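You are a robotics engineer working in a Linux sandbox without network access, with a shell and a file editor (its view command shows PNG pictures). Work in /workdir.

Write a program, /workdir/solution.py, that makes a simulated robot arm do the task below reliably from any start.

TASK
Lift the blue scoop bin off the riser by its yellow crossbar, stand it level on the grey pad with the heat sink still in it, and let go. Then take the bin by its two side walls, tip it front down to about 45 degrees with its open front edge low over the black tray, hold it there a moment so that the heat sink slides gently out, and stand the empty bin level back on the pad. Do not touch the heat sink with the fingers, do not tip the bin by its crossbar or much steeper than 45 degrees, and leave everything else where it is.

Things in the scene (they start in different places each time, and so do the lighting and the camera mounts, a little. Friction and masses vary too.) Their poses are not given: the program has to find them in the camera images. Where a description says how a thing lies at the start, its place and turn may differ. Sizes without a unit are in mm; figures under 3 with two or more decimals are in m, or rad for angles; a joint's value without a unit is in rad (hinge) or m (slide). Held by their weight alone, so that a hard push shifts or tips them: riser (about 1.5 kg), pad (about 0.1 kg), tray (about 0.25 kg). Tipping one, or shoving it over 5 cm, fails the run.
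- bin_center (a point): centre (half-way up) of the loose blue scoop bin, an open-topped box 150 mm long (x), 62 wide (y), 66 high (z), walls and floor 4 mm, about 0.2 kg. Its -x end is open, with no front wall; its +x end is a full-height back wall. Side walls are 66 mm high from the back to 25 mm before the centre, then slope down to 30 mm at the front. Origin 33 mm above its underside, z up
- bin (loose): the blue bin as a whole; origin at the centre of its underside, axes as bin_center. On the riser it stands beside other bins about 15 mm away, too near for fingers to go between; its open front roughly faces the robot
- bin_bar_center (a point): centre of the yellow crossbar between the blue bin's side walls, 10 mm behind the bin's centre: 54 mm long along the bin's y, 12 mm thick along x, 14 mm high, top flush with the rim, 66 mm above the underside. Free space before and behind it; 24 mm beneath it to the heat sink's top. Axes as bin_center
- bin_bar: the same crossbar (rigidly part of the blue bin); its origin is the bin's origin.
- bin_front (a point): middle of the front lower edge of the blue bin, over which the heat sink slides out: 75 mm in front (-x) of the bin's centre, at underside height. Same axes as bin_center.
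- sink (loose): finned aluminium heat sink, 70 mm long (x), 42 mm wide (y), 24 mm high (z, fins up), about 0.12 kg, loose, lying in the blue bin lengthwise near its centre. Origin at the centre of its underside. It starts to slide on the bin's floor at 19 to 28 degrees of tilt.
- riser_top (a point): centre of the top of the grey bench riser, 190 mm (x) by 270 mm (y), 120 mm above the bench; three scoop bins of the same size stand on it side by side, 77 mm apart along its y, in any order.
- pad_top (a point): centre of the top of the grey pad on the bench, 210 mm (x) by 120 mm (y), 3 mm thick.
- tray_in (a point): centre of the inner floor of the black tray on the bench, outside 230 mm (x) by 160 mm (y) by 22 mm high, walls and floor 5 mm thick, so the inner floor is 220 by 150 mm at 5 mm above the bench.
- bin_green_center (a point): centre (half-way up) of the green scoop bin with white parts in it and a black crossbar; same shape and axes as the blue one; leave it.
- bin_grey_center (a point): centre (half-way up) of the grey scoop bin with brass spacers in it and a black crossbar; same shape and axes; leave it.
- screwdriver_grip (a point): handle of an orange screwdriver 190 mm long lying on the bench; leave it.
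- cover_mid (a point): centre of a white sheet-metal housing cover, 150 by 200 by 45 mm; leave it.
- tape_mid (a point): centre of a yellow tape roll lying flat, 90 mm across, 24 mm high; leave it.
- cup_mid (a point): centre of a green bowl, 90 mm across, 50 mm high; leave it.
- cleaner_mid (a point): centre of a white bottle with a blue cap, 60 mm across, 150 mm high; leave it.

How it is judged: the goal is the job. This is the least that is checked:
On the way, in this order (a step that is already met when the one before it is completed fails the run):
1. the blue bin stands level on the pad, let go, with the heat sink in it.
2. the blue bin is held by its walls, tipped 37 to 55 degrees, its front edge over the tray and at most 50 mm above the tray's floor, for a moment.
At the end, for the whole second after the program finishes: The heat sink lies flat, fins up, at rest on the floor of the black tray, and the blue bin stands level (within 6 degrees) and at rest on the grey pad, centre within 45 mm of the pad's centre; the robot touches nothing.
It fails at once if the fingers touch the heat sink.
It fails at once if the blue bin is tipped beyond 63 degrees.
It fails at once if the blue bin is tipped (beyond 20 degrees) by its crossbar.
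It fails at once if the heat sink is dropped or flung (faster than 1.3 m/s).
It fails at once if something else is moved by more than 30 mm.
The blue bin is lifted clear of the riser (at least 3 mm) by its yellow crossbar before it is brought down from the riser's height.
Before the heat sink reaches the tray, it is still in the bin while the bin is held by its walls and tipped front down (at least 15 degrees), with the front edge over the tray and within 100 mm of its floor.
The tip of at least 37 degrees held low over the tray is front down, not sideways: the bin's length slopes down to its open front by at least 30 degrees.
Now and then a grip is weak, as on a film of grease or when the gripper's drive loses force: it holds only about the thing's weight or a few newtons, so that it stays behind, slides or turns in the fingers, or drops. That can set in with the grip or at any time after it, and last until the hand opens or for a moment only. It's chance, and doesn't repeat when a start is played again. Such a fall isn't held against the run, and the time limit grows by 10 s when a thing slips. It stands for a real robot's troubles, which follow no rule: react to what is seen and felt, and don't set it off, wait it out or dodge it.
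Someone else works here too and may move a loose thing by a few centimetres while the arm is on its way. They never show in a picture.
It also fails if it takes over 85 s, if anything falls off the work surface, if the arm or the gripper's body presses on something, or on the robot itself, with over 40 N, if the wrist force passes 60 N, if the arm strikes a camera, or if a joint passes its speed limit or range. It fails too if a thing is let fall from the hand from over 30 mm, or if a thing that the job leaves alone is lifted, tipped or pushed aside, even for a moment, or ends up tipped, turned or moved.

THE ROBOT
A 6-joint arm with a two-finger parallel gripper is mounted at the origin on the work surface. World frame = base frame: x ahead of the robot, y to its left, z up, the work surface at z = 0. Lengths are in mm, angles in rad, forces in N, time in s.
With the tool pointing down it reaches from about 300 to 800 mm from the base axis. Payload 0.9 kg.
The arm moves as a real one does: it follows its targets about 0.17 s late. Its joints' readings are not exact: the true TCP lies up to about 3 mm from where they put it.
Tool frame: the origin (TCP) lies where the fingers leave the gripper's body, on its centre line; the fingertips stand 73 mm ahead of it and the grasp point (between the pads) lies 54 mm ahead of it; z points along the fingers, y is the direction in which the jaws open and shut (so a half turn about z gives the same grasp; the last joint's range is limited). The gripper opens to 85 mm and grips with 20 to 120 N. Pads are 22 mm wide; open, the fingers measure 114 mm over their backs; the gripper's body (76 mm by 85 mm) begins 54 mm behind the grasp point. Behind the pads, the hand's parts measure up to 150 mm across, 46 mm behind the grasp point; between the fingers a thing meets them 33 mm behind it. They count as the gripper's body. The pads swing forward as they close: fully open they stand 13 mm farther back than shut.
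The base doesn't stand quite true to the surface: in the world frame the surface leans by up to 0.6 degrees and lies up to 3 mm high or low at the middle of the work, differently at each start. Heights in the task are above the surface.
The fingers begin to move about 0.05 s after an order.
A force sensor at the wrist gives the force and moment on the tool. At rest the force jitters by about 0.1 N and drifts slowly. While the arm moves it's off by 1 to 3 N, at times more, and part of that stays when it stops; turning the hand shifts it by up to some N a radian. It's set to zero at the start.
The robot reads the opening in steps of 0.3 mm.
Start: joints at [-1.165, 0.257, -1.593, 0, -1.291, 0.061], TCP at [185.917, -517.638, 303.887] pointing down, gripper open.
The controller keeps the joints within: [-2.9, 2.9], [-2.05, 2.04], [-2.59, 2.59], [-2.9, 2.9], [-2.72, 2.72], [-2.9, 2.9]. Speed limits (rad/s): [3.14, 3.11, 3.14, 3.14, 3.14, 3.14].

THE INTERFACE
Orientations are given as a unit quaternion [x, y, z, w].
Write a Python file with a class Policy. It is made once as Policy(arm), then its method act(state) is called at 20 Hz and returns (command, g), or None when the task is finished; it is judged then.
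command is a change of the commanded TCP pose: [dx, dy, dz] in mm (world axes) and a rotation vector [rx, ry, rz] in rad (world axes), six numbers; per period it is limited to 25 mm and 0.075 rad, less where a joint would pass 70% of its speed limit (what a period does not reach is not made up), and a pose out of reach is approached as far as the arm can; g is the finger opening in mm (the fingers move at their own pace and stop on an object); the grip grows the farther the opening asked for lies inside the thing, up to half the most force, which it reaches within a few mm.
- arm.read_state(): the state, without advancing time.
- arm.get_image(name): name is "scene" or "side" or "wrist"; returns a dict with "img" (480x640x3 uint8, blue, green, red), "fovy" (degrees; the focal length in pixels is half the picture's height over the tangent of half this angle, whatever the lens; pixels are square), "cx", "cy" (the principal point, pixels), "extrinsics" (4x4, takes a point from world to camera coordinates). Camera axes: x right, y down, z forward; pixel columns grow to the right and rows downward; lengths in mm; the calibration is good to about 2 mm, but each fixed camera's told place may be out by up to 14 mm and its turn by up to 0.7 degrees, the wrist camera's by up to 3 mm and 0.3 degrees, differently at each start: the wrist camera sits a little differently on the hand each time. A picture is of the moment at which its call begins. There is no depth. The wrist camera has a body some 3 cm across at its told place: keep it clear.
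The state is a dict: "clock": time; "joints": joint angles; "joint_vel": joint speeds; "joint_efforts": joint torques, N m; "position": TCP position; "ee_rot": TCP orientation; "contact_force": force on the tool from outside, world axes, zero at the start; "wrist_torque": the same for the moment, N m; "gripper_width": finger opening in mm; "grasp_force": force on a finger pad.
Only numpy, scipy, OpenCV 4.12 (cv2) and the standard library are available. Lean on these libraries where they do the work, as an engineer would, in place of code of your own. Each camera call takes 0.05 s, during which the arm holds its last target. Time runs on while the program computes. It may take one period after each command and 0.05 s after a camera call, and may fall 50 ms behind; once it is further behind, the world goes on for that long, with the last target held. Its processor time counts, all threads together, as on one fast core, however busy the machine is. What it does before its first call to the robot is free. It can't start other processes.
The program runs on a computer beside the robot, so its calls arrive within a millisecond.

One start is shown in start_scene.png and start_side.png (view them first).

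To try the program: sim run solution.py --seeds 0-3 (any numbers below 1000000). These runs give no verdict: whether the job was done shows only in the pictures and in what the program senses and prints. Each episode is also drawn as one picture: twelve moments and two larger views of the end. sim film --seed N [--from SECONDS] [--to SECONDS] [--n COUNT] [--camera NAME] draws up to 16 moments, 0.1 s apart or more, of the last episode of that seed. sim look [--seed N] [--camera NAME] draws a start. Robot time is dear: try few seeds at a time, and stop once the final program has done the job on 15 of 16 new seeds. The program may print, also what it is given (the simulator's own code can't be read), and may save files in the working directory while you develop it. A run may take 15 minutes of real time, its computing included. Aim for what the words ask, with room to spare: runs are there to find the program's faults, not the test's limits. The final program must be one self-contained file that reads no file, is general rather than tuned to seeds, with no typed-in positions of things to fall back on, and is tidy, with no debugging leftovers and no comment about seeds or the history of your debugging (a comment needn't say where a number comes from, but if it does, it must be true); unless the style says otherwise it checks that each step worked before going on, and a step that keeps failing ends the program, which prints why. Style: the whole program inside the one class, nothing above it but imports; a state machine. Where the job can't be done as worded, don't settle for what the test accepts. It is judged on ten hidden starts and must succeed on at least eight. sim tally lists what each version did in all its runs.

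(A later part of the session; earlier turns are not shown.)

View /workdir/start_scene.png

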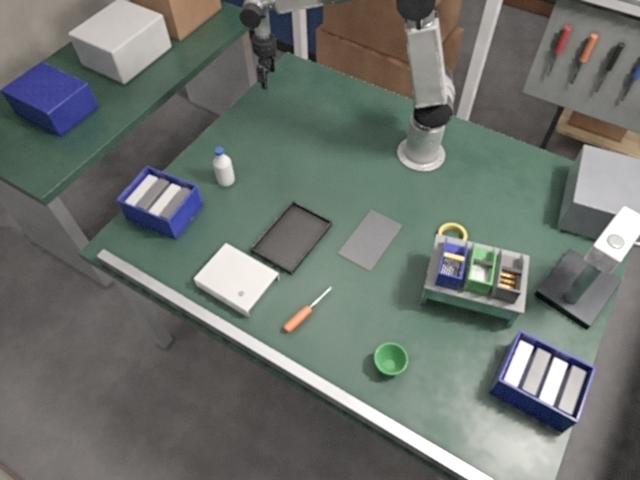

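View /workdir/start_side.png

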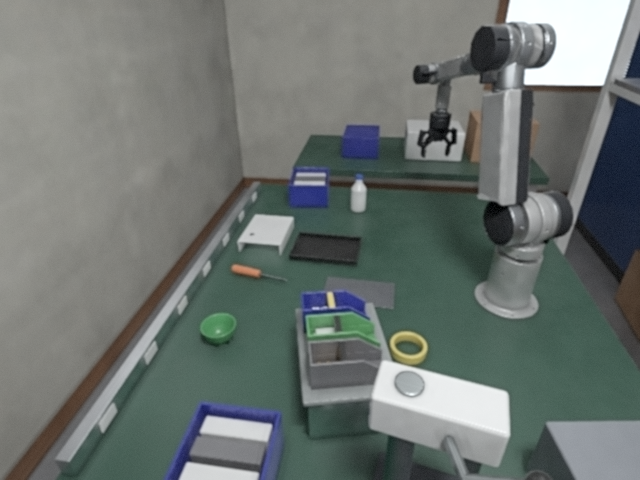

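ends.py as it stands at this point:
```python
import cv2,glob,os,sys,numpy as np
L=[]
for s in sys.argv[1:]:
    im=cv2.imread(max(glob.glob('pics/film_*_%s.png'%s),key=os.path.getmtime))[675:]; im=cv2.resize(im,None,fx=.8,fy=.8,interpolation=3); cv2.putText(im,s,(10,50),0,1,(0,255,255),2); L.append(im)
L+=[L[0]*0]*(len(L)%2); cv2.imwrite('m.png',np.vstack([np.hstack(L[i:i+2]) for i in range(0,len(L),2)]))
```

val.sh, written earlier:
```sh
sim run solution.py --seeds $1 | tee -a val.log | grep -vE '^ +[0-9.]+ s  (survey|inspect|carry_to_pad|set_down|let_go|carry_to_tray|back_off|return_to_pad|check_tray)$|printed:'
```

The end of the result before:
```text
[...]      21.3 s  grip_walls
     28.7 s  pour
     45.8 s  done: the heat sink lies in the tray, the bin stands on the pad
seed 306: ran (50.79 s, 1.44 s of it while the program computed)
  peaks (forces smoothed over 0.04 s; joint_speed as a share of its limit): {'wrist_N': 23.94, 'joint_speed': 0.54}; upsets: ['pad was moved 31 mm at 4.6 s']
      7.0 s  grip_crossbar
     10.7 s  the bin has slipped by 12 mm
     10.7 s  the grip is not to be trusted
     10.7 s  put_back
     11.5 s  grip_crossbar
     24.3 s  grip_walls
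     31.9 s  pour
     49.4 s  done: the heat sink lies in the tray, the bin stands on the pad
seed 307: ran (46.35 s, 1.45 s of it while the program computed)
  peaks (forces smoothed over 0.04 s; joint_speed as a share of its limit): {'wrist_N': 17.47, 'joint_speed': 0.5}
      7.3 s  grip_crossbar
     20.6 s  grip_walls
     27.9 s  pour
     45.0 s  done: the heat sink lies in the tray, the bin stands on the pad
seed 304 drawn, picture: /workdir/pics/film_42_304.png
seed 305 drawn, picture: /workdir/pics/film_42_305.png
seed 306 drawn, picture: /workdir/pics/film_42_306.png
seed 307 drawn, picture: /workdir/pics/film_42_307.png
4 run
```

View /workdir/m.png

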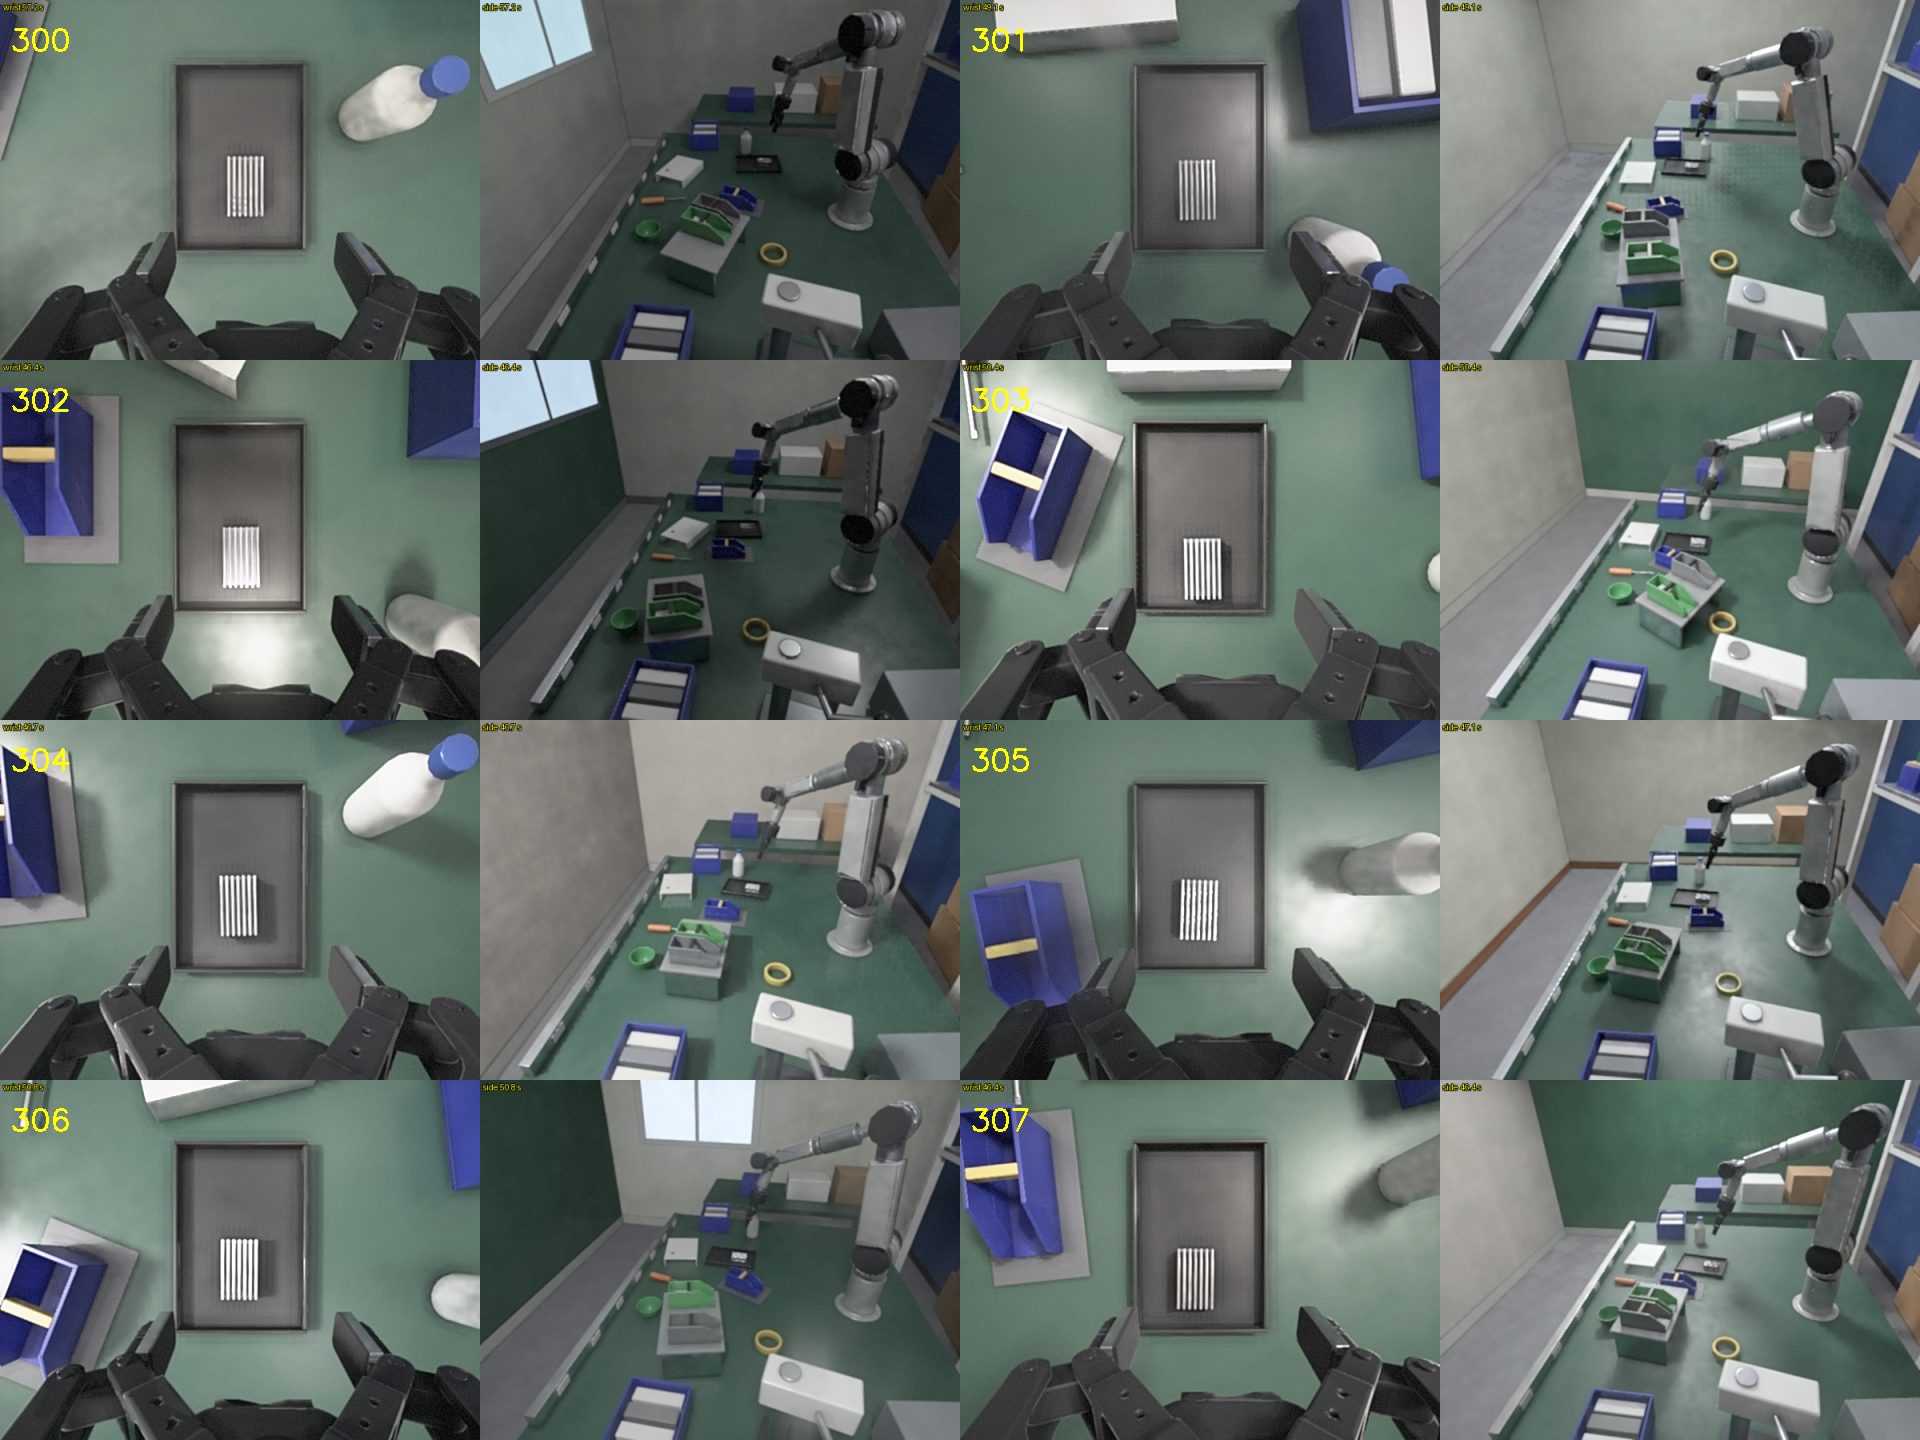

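```bash
cd /workdir; bash val.sh 308-311; bash val.sh 312-315; python3 ends.py $(seq 308 315); md5sum solution.py
```

View /workdir/m.png

```text
seed 308: ran (47.29 s, 1.69 s of it while the program computed)
  peaks (forces smoothed over 0.04 s; joint_speed as a share of its limit): {'wrist_N': 16.44, 'joint_speed': 0.63}; upsets: ['pad was moved 21 mm at 13.7 s']
      7.6 s  grip_crossbar
     15.0 s  the pad has been moved
     21.4 s  grip_walls
     28.9 s  pour
     45.9 s  done: the heat sink lies in the tray, the bin stands on the pad
seed 309: ran (47.49 s, 1.79 s of it while the program computed)
  peaks (forces smoothed over 0.04 s; joint_speed as a share of its limit): {'wrist_N': 19.03, 'joint_speed': 0.53}
      8.2 s  grip_crossbar
     21.5 s  grip_walls
     28.8 s  pour
     46.1 s  done: the heat sink lies in the tray, the bin stands on the pad
seed 310: ran (47.59 s, 1.69 s of it while the program computed)
  peaks (forces smoothed over 0.04 s; joint_speed as a share of its limit): {'wrist_N': 9.08, 'joint_speed': 0.56}
      7.6 s  grip_crossbar
     21.1 s  grip_walls
     28.7 s  pour
     46.2 s  done: the heat sink lies in the tray, the bin stands on the pad
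seed 311: ran (48.18 s, 1.93 s of it while the program computed)
  peaks (forces smoothed over 0.04 s; joint_speed as a share of its limit): {'wrist_N': 16.91, 'joint_speed': 0.56}
      8.0 s  grip_crossbar
     21.6 s  grip_walls
     29.4 s  pour
     46.8 s  done: the heat sink lies in the tray, the bin stands on the pad
seed 308 drawn, picture: /workdir/pics/film_46_308.png
seed 309 drawn, picture: /workdir/pics/film_46_309.png
seed 310 drawn, picture: /workdir/pics/film_46_310.png
seed 311 drawn, picture: /workdir/pics/film_46_311.png
4 run
seed 312: ran (48.64 s, 1.64 s of it while the program computed)
  peaks (forces smoothed over 0.04 s; joint_speed as a share of its limit): {'wrist_N': 19.91, 'joint_speed': 0.49}; upsets: ['pad was moved 31 mm at 13.3 s']
      7.5 s  grip_crossbar
     14.2 s  the pad has been moved
     20.8 s  grip_walls
     28.8 s  pour
     47.3 s  done: the heat sink lies in the tray, the bin stands on the pad
seed 313: ran (48.02 s, 1.62 s of it while the program computed)
  peaks (forces smoothed over 0.04 s; joint_speed as a share of its limit): {'wrist_N': 22.01, 'joint_speed': 0.53}; upsets: ['pad was moved 16 mm at 13.3 s']
      7.5 s  grip_crossbar
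     14.9 s  the pad has been moved
     21.4 s  grip_walls
     29.1 s  pour
     46.7 s  done: the heat sink lies in the tray, the bin stands on the pad
seed 314: ran (46.24 s, 2.04 s of it while the program computed)
  peaks (forces smoothed over 0.04 s; joint_speed as a share of its limit): {'wrist_N': 24.69, 'joint_speed': 0.61}; upsets: ['pad was moved 18 mm at 13.4 s']
      7.2 s  grip_crossbar
     14.4 s  the pad has been moved
     20.8 s  grip_walls
     28.0 s  pour
     44.9 s  done: the heat sink lies in the tray, the bin stands on the pad
seed 315: ran (47.76 s, 2.11 s of it while the program computed)
  peaks (forces smoothed over 0.04 s; joint_speed as a share of its limit): {'wrist_N': 23.07, 'joint_speed': 0.56}
      8.1 s  grip_crossbar
     11.9 s  the bin has slipped by 3 mm
     21.6 s  grip_walls
     29.1 s  pour
     46.4 s  done: the heat sink lies in the tray, the bin stands on the pad
seed 312 drawn, picture: /workdir/pics/film_50_312.png
seed 313 drawn, picture: /workdir/pics/film_50_313.png
seed 314 drawn, picture: /workdir/pics/film_50_314.png
seed 315 drawn, picture: /workdir/pics/film_50_315.png
4 run
f102c65edf2d596f5b44d04ed48cfae5  solution.py
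```

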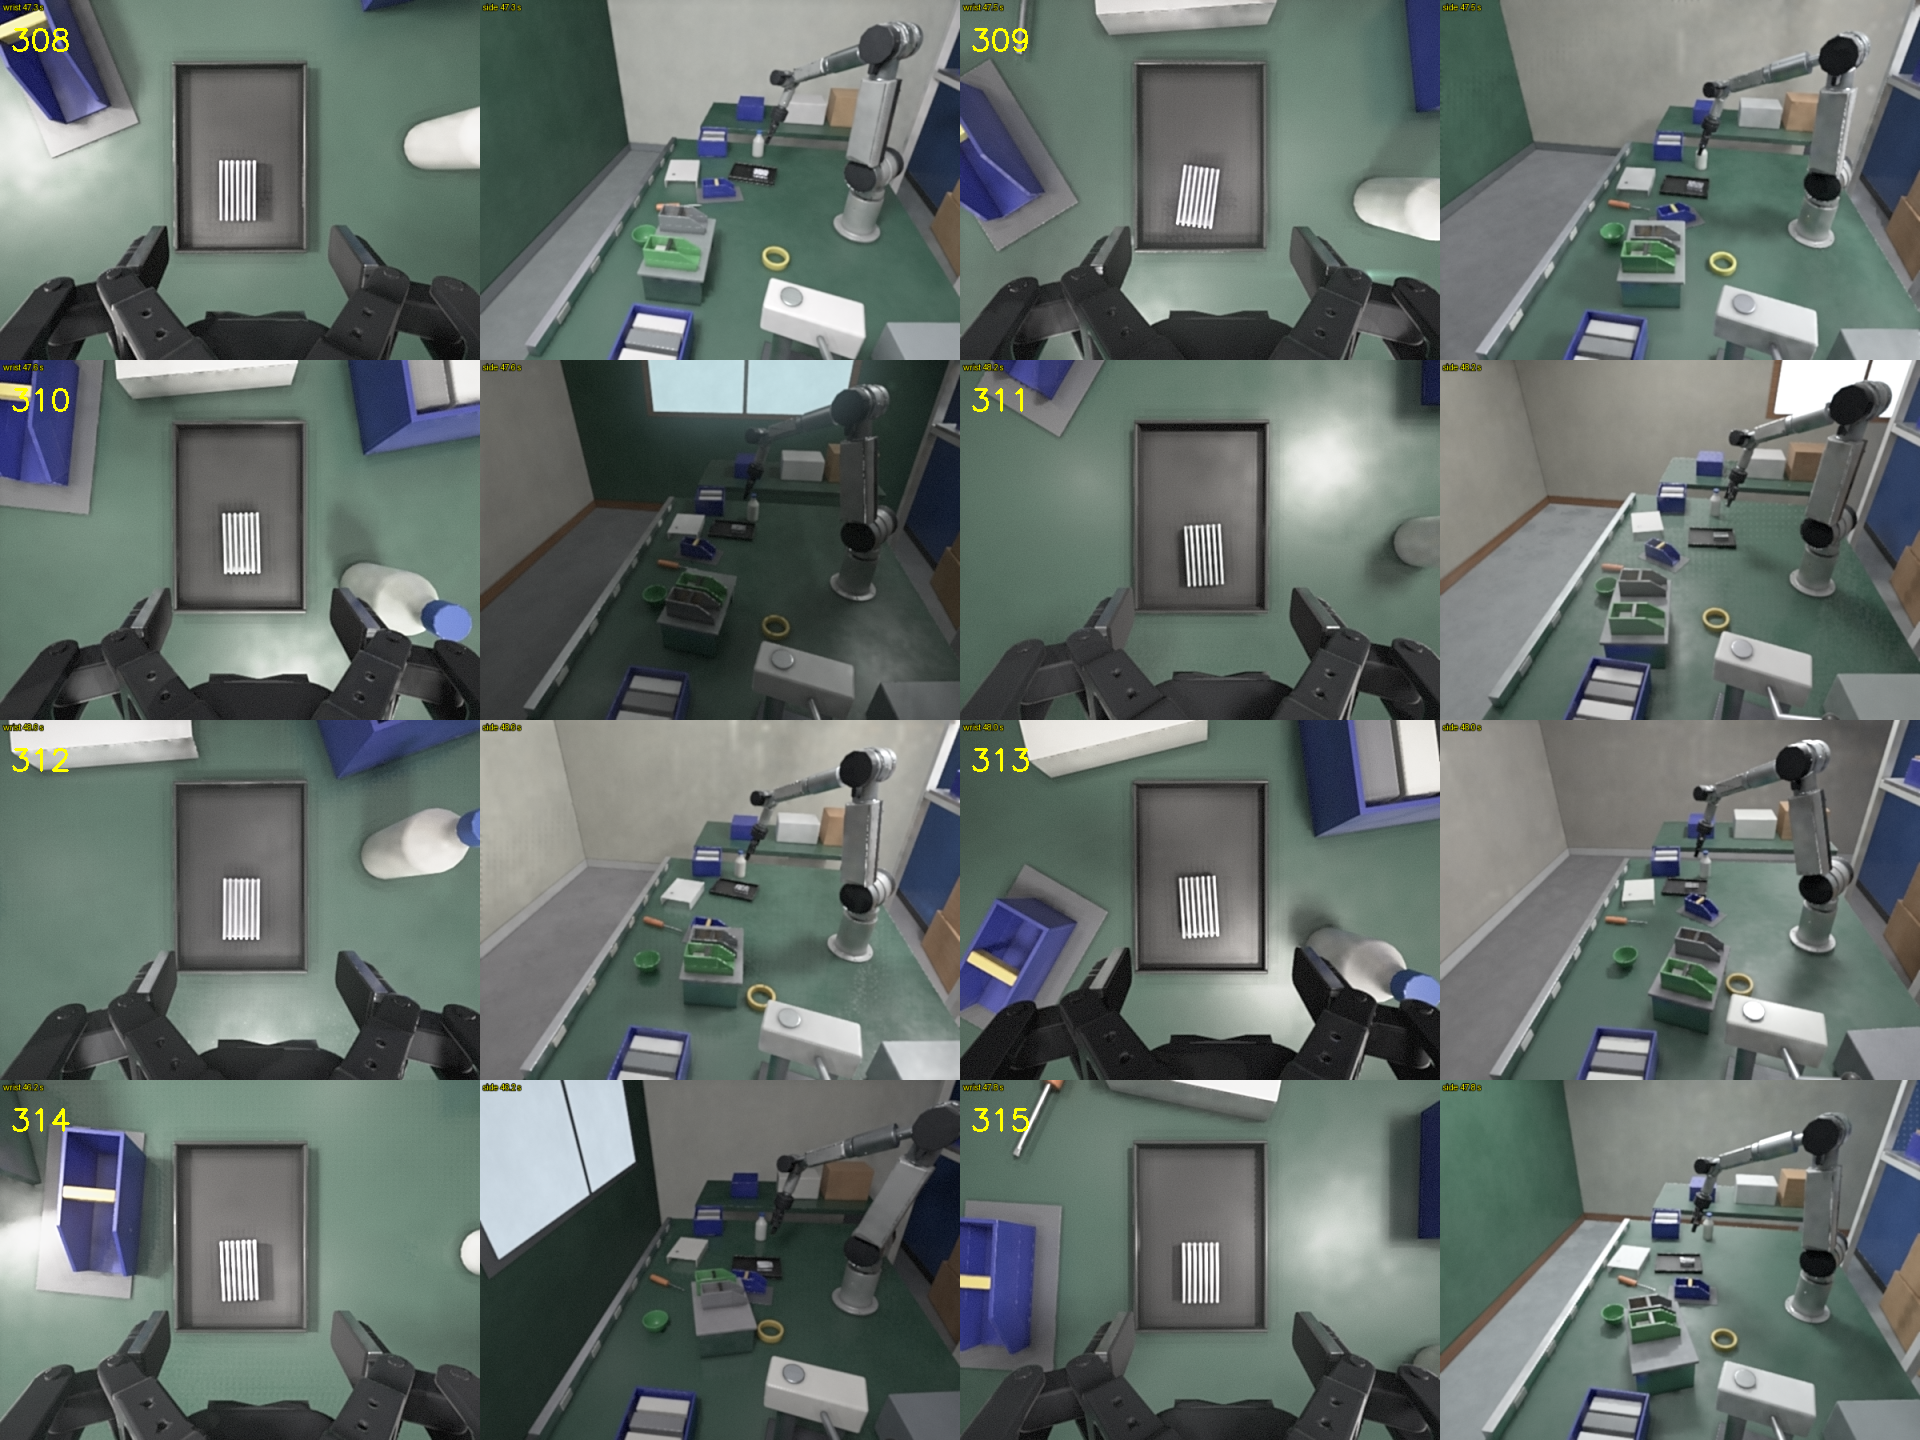

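```bash
cd /workdir; python3 - <<'E'
import cv2,glob,numpy as np
L=[]
for s in range(300,316):
    im=cv2.imread(glob.glob('pics/film_*_%d.png'%s)[0]); a=im[:225,:300]; b=im[450:675,900:1200]
    g=lambda x:cv2.cvtColor(x,cv2.COLOR_BGR2GRAY)
    o=cv2.resize(np.dstack([g(b),g(b),g(a)])[55:200,45:280],None,fx=2,fy=2,interpolation=2); cv2.putText(o,str(s),(5,280),0,.7,(0,255,255),2); L.append(o)
cv2.imwrite('m.png',np.vstack([np.hstack(L[i:i+4]) for i in range(0,16,4)]))
E
f=$(sim film --seed 303 --camera side --from 32.2 --to 39.2 --n 4 | awk '{print $2}'); cp $f m2.png; sim tally | tail -8; python3 -m pyflakes solution.py 2>/dev/null; grep -n -i -E "seed|debug|open\(" solution.py; wc -l solution.py
```

View /workdir/m.png

View /workdir/m2.png

```text
version 12, dev.py: 1 runs, on seeds 105; peak wrist force 22 N, highest fall 32 mm, largest shift of a thing to be left alone 0 mm
version 13, dev.py: 1 runs, on seeds 106; peak wrist force 61 N, highest fall 59 mm, largest shift of a thing to be left alone 0 mm
version 14, dev.py: 1 runs, on seeds 106; peak wrist force 8 N, highest fall 92 mm, largest shift of a thing to be left alone 0 mm
version 15, dev.py: 1 runs, on seeds 104; peak wrist force 24 N, highest fall 7 mm, largest shift of a thing to be left alone 2 mm
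version 16, dev.py: 1 runs, on seeds 104; peak wrist force 24 N, highest fall 7 mm, largest shift of a thing to be left alone 0 mm
version 17, solution.py: 8 runs, on seeds 200-207; peak wrist force 24 N, highest fall 3 mm, largest shift of a thing to be left alone 20 mm
version 18, dev.py: 2 runs, on seeds 201,206; peak wrist force 24 N, highest fall 3 mm, largest shift of a thing to be left alone 20 mm
version 19, solution.py as it stands: 16 runs, on seeds 300-315; peak wrist force 25 N, highest fall 3 mm, largest shift of a thing to be left alone 0 mm
978 solution.py
```

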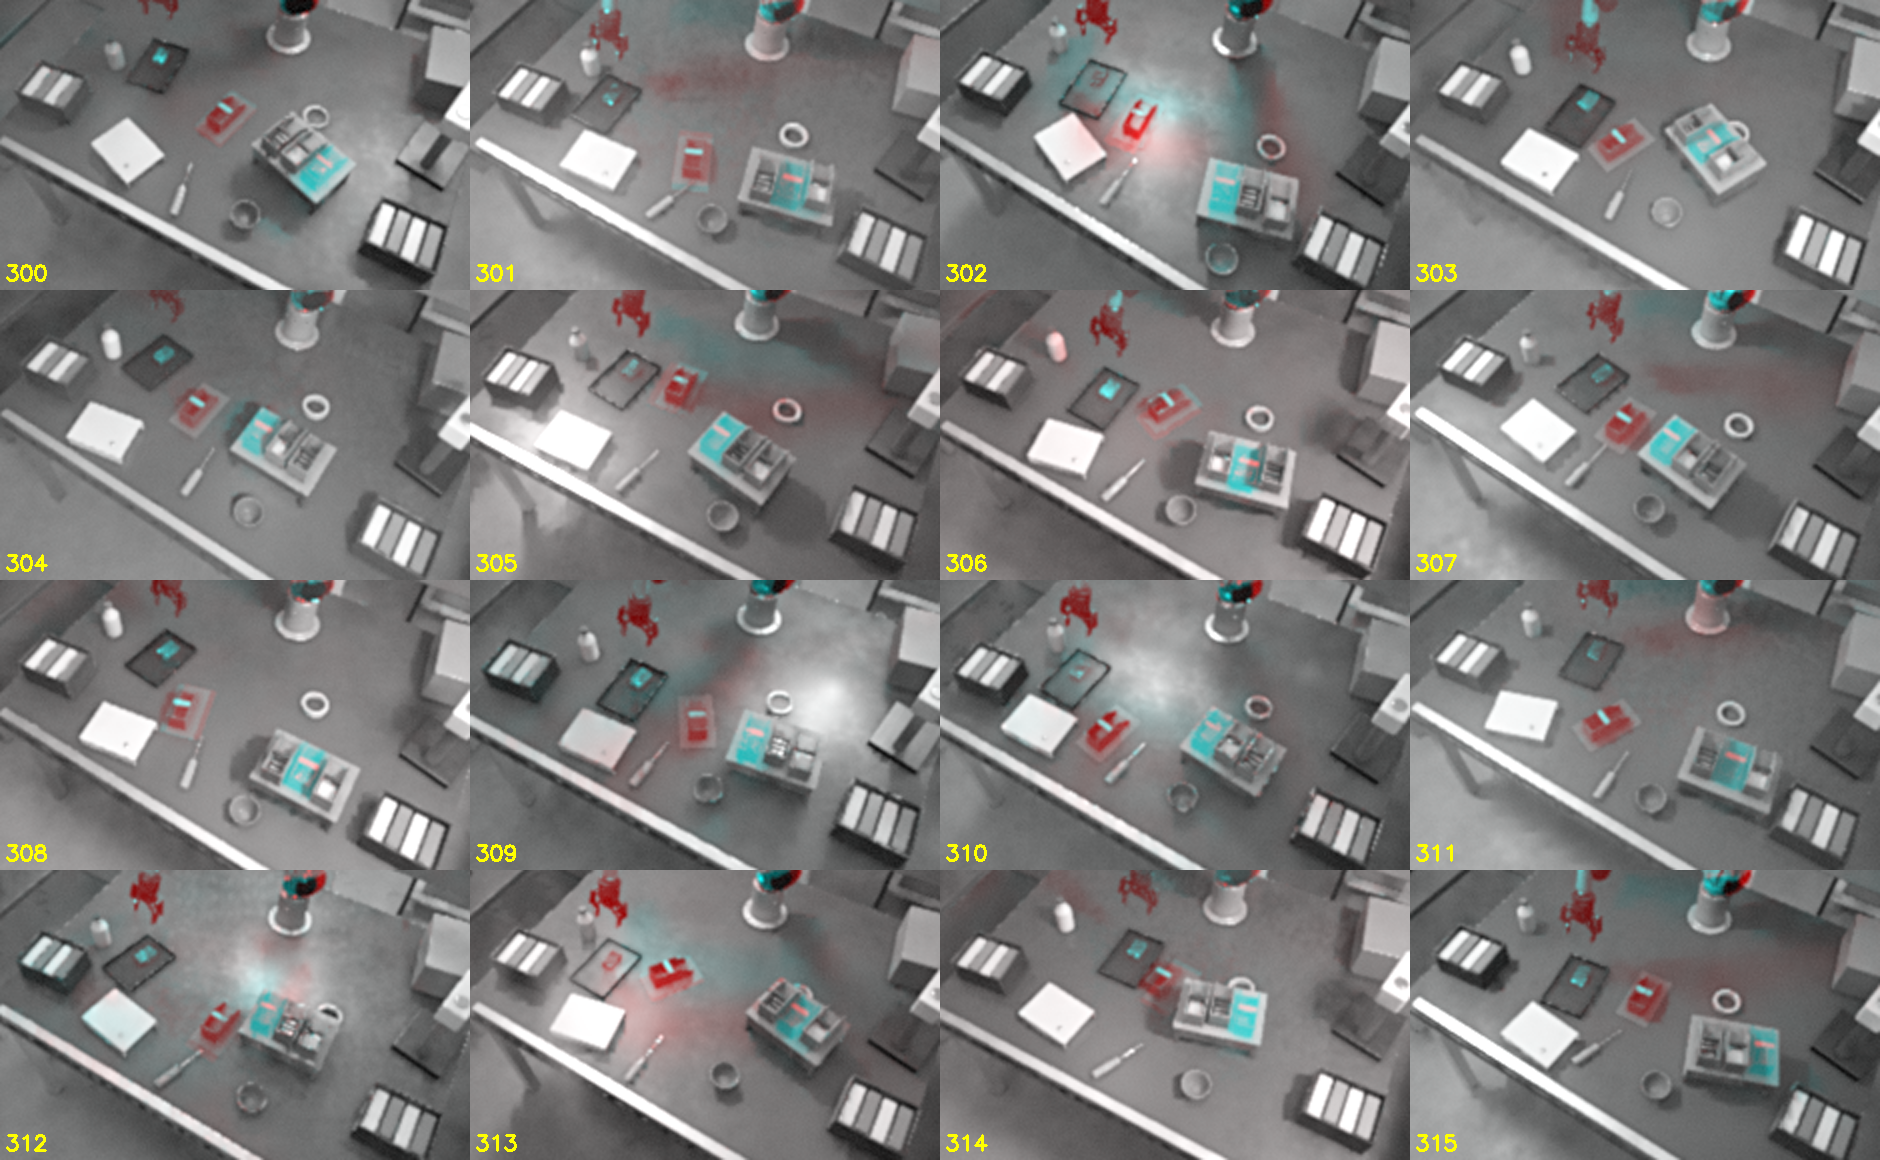

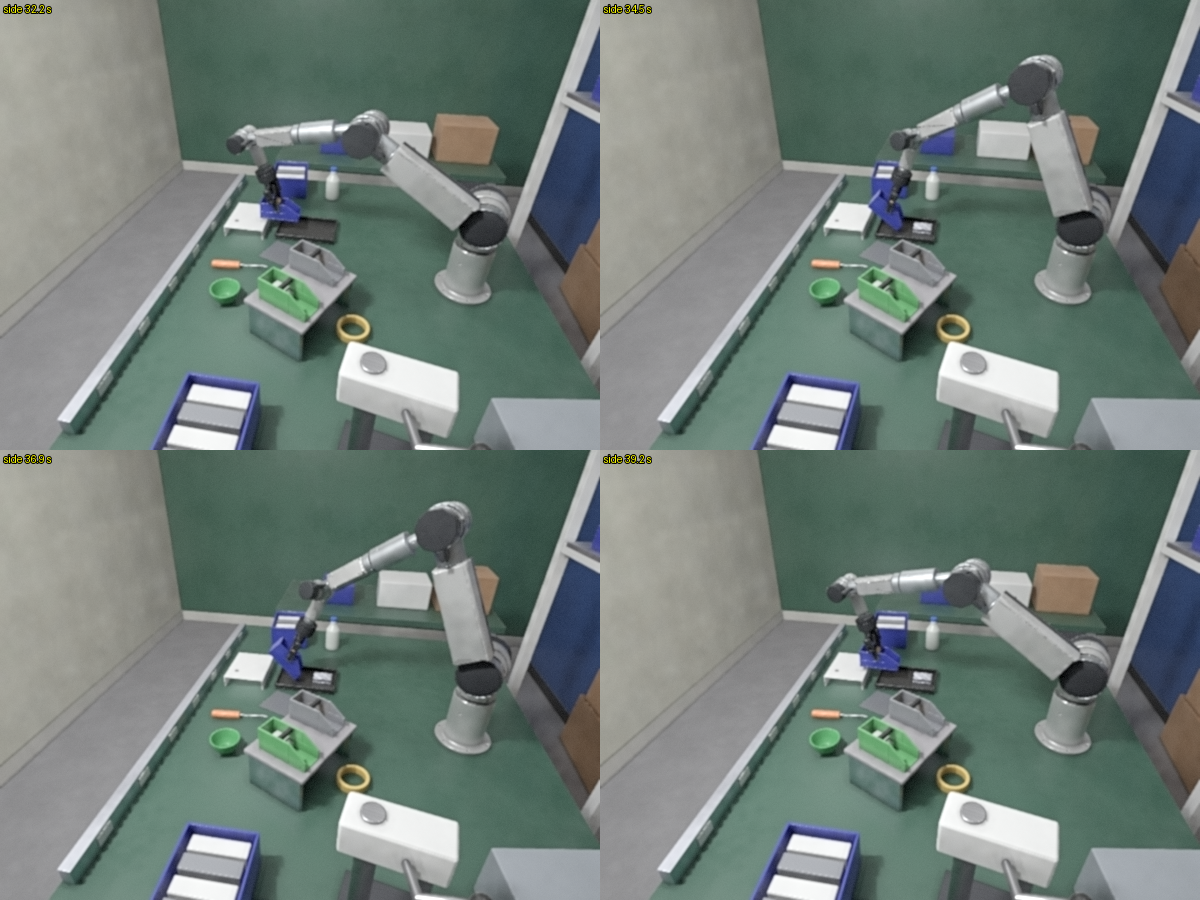

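```bash
cd /workdir; sim tally; python3 - <<'E'
import cv2,glob,numpy as np,subprocess
L=[]
for s in (201,206):
    f=subprocess.check_output(f'sim film --seed {s} --camera scene --from 0 --to 46 --n 2',shell=True,text=True).split()[-1]
    im=cv2.imread(f); print(im.shape); w=im.shape[1]//2; a=im[:,:w]; b=im[:,w:]
    g=lambda x:cv2.cvtColor(x,cv2.COLOR_BGR2GRAY)
    L.append(cv2.resize(np.dstack([g(b),g(b),g(a)])[100:420,80:580],None,fx=2,fy=2,interpolation=2))
cv2.imwrite('m.png',np.hstack(L))
E
```

View /workdir/m.png

```text
versions 1-7: 15 runs
version 8, dev.py: 1 runs, on seeds 81; peak wrist force 10 N, highest fall 3 mm, largest shift of a thing to be left alone 7 mm
version 9, dev.py: 1 runs, on seeds 48; peak wrist force 20 N, highest fall 3 mm, largest shift of a thing to be left alone 0 mm
version 10, dev.py: 1 runs, on seeds 81; peak wrist force 22 N, highest fall 3 mm, largest shift of a thing to be left alone 0 mm
version 11, dev.py: 1 runs, on seeds 104; peak wrist force 24 N, highest fall 25 mm, largest shift of a thing to be left alone 1 mm
version 12, dev.py: 1 runs, on seeds 105; peak wrist force 22 N, highest fall 32 mm, largest shift of a thing to be left alone 0 mm
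version 13, dev.py: 1 runs, on seeds 106; peak wrist force 61 N, highest fall 59 mm, largest shift of a thing to be left alone 0 mm
version 14, dev.py: 1 runs, on seeds 106; peak wrist force 8 N, highest fall 92 mm, largest shift of a thing to be left alone 0 mm
version 15, dev.py: 1 runs, on seeds 104; peak wrist force 24 N, highest fall 7 mm, largest shift of a thing to be left alone 2 mm
version 16, dev.py: 1 runs, on seeds 104; peak wrist force 24 N, highest fall 7 mm, largest shift of a thing to be left alone 0 mm
version 17, solution.py: 8 runs, on seeds 200-207; peak wrist force 24 N, highest fall 3 mm, largest shift of a thing to be left alone 20 mm
version 18, dev.py: 2 runs, on seeds 201,206; peak wrist force 24 N, highest fall 3 mm, largest shift of a thing to be left alone 20 mm
version 19, solution.py as it stands: 16 runs, on seeds 300-315; peak wrist force 25 N, highest fall 3 mm, largest shift of a thing to be left alone 0 mm
(450, 1200, 3)
(450, 1200, 3)
```

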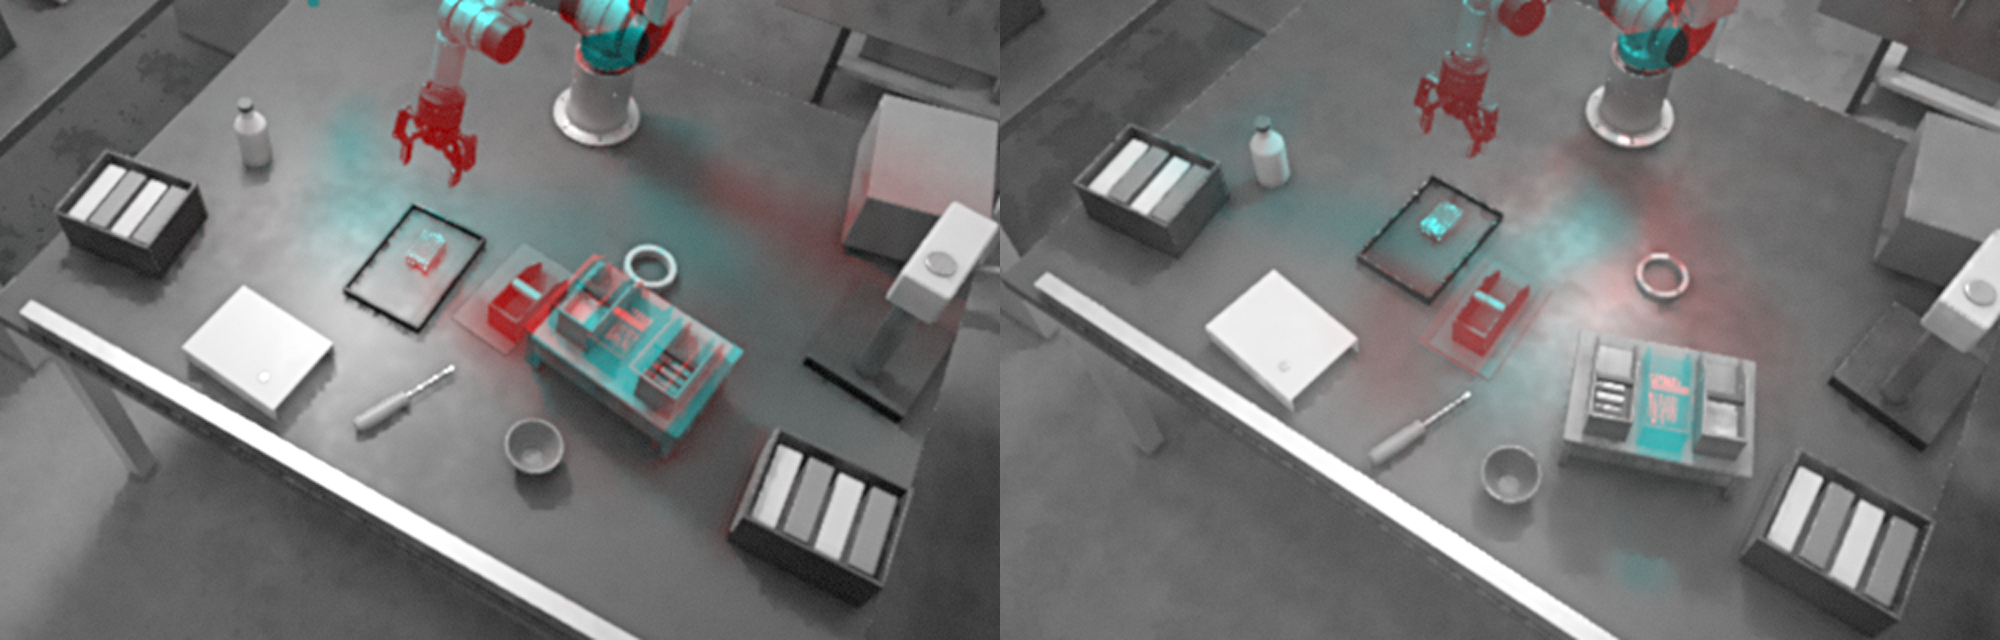

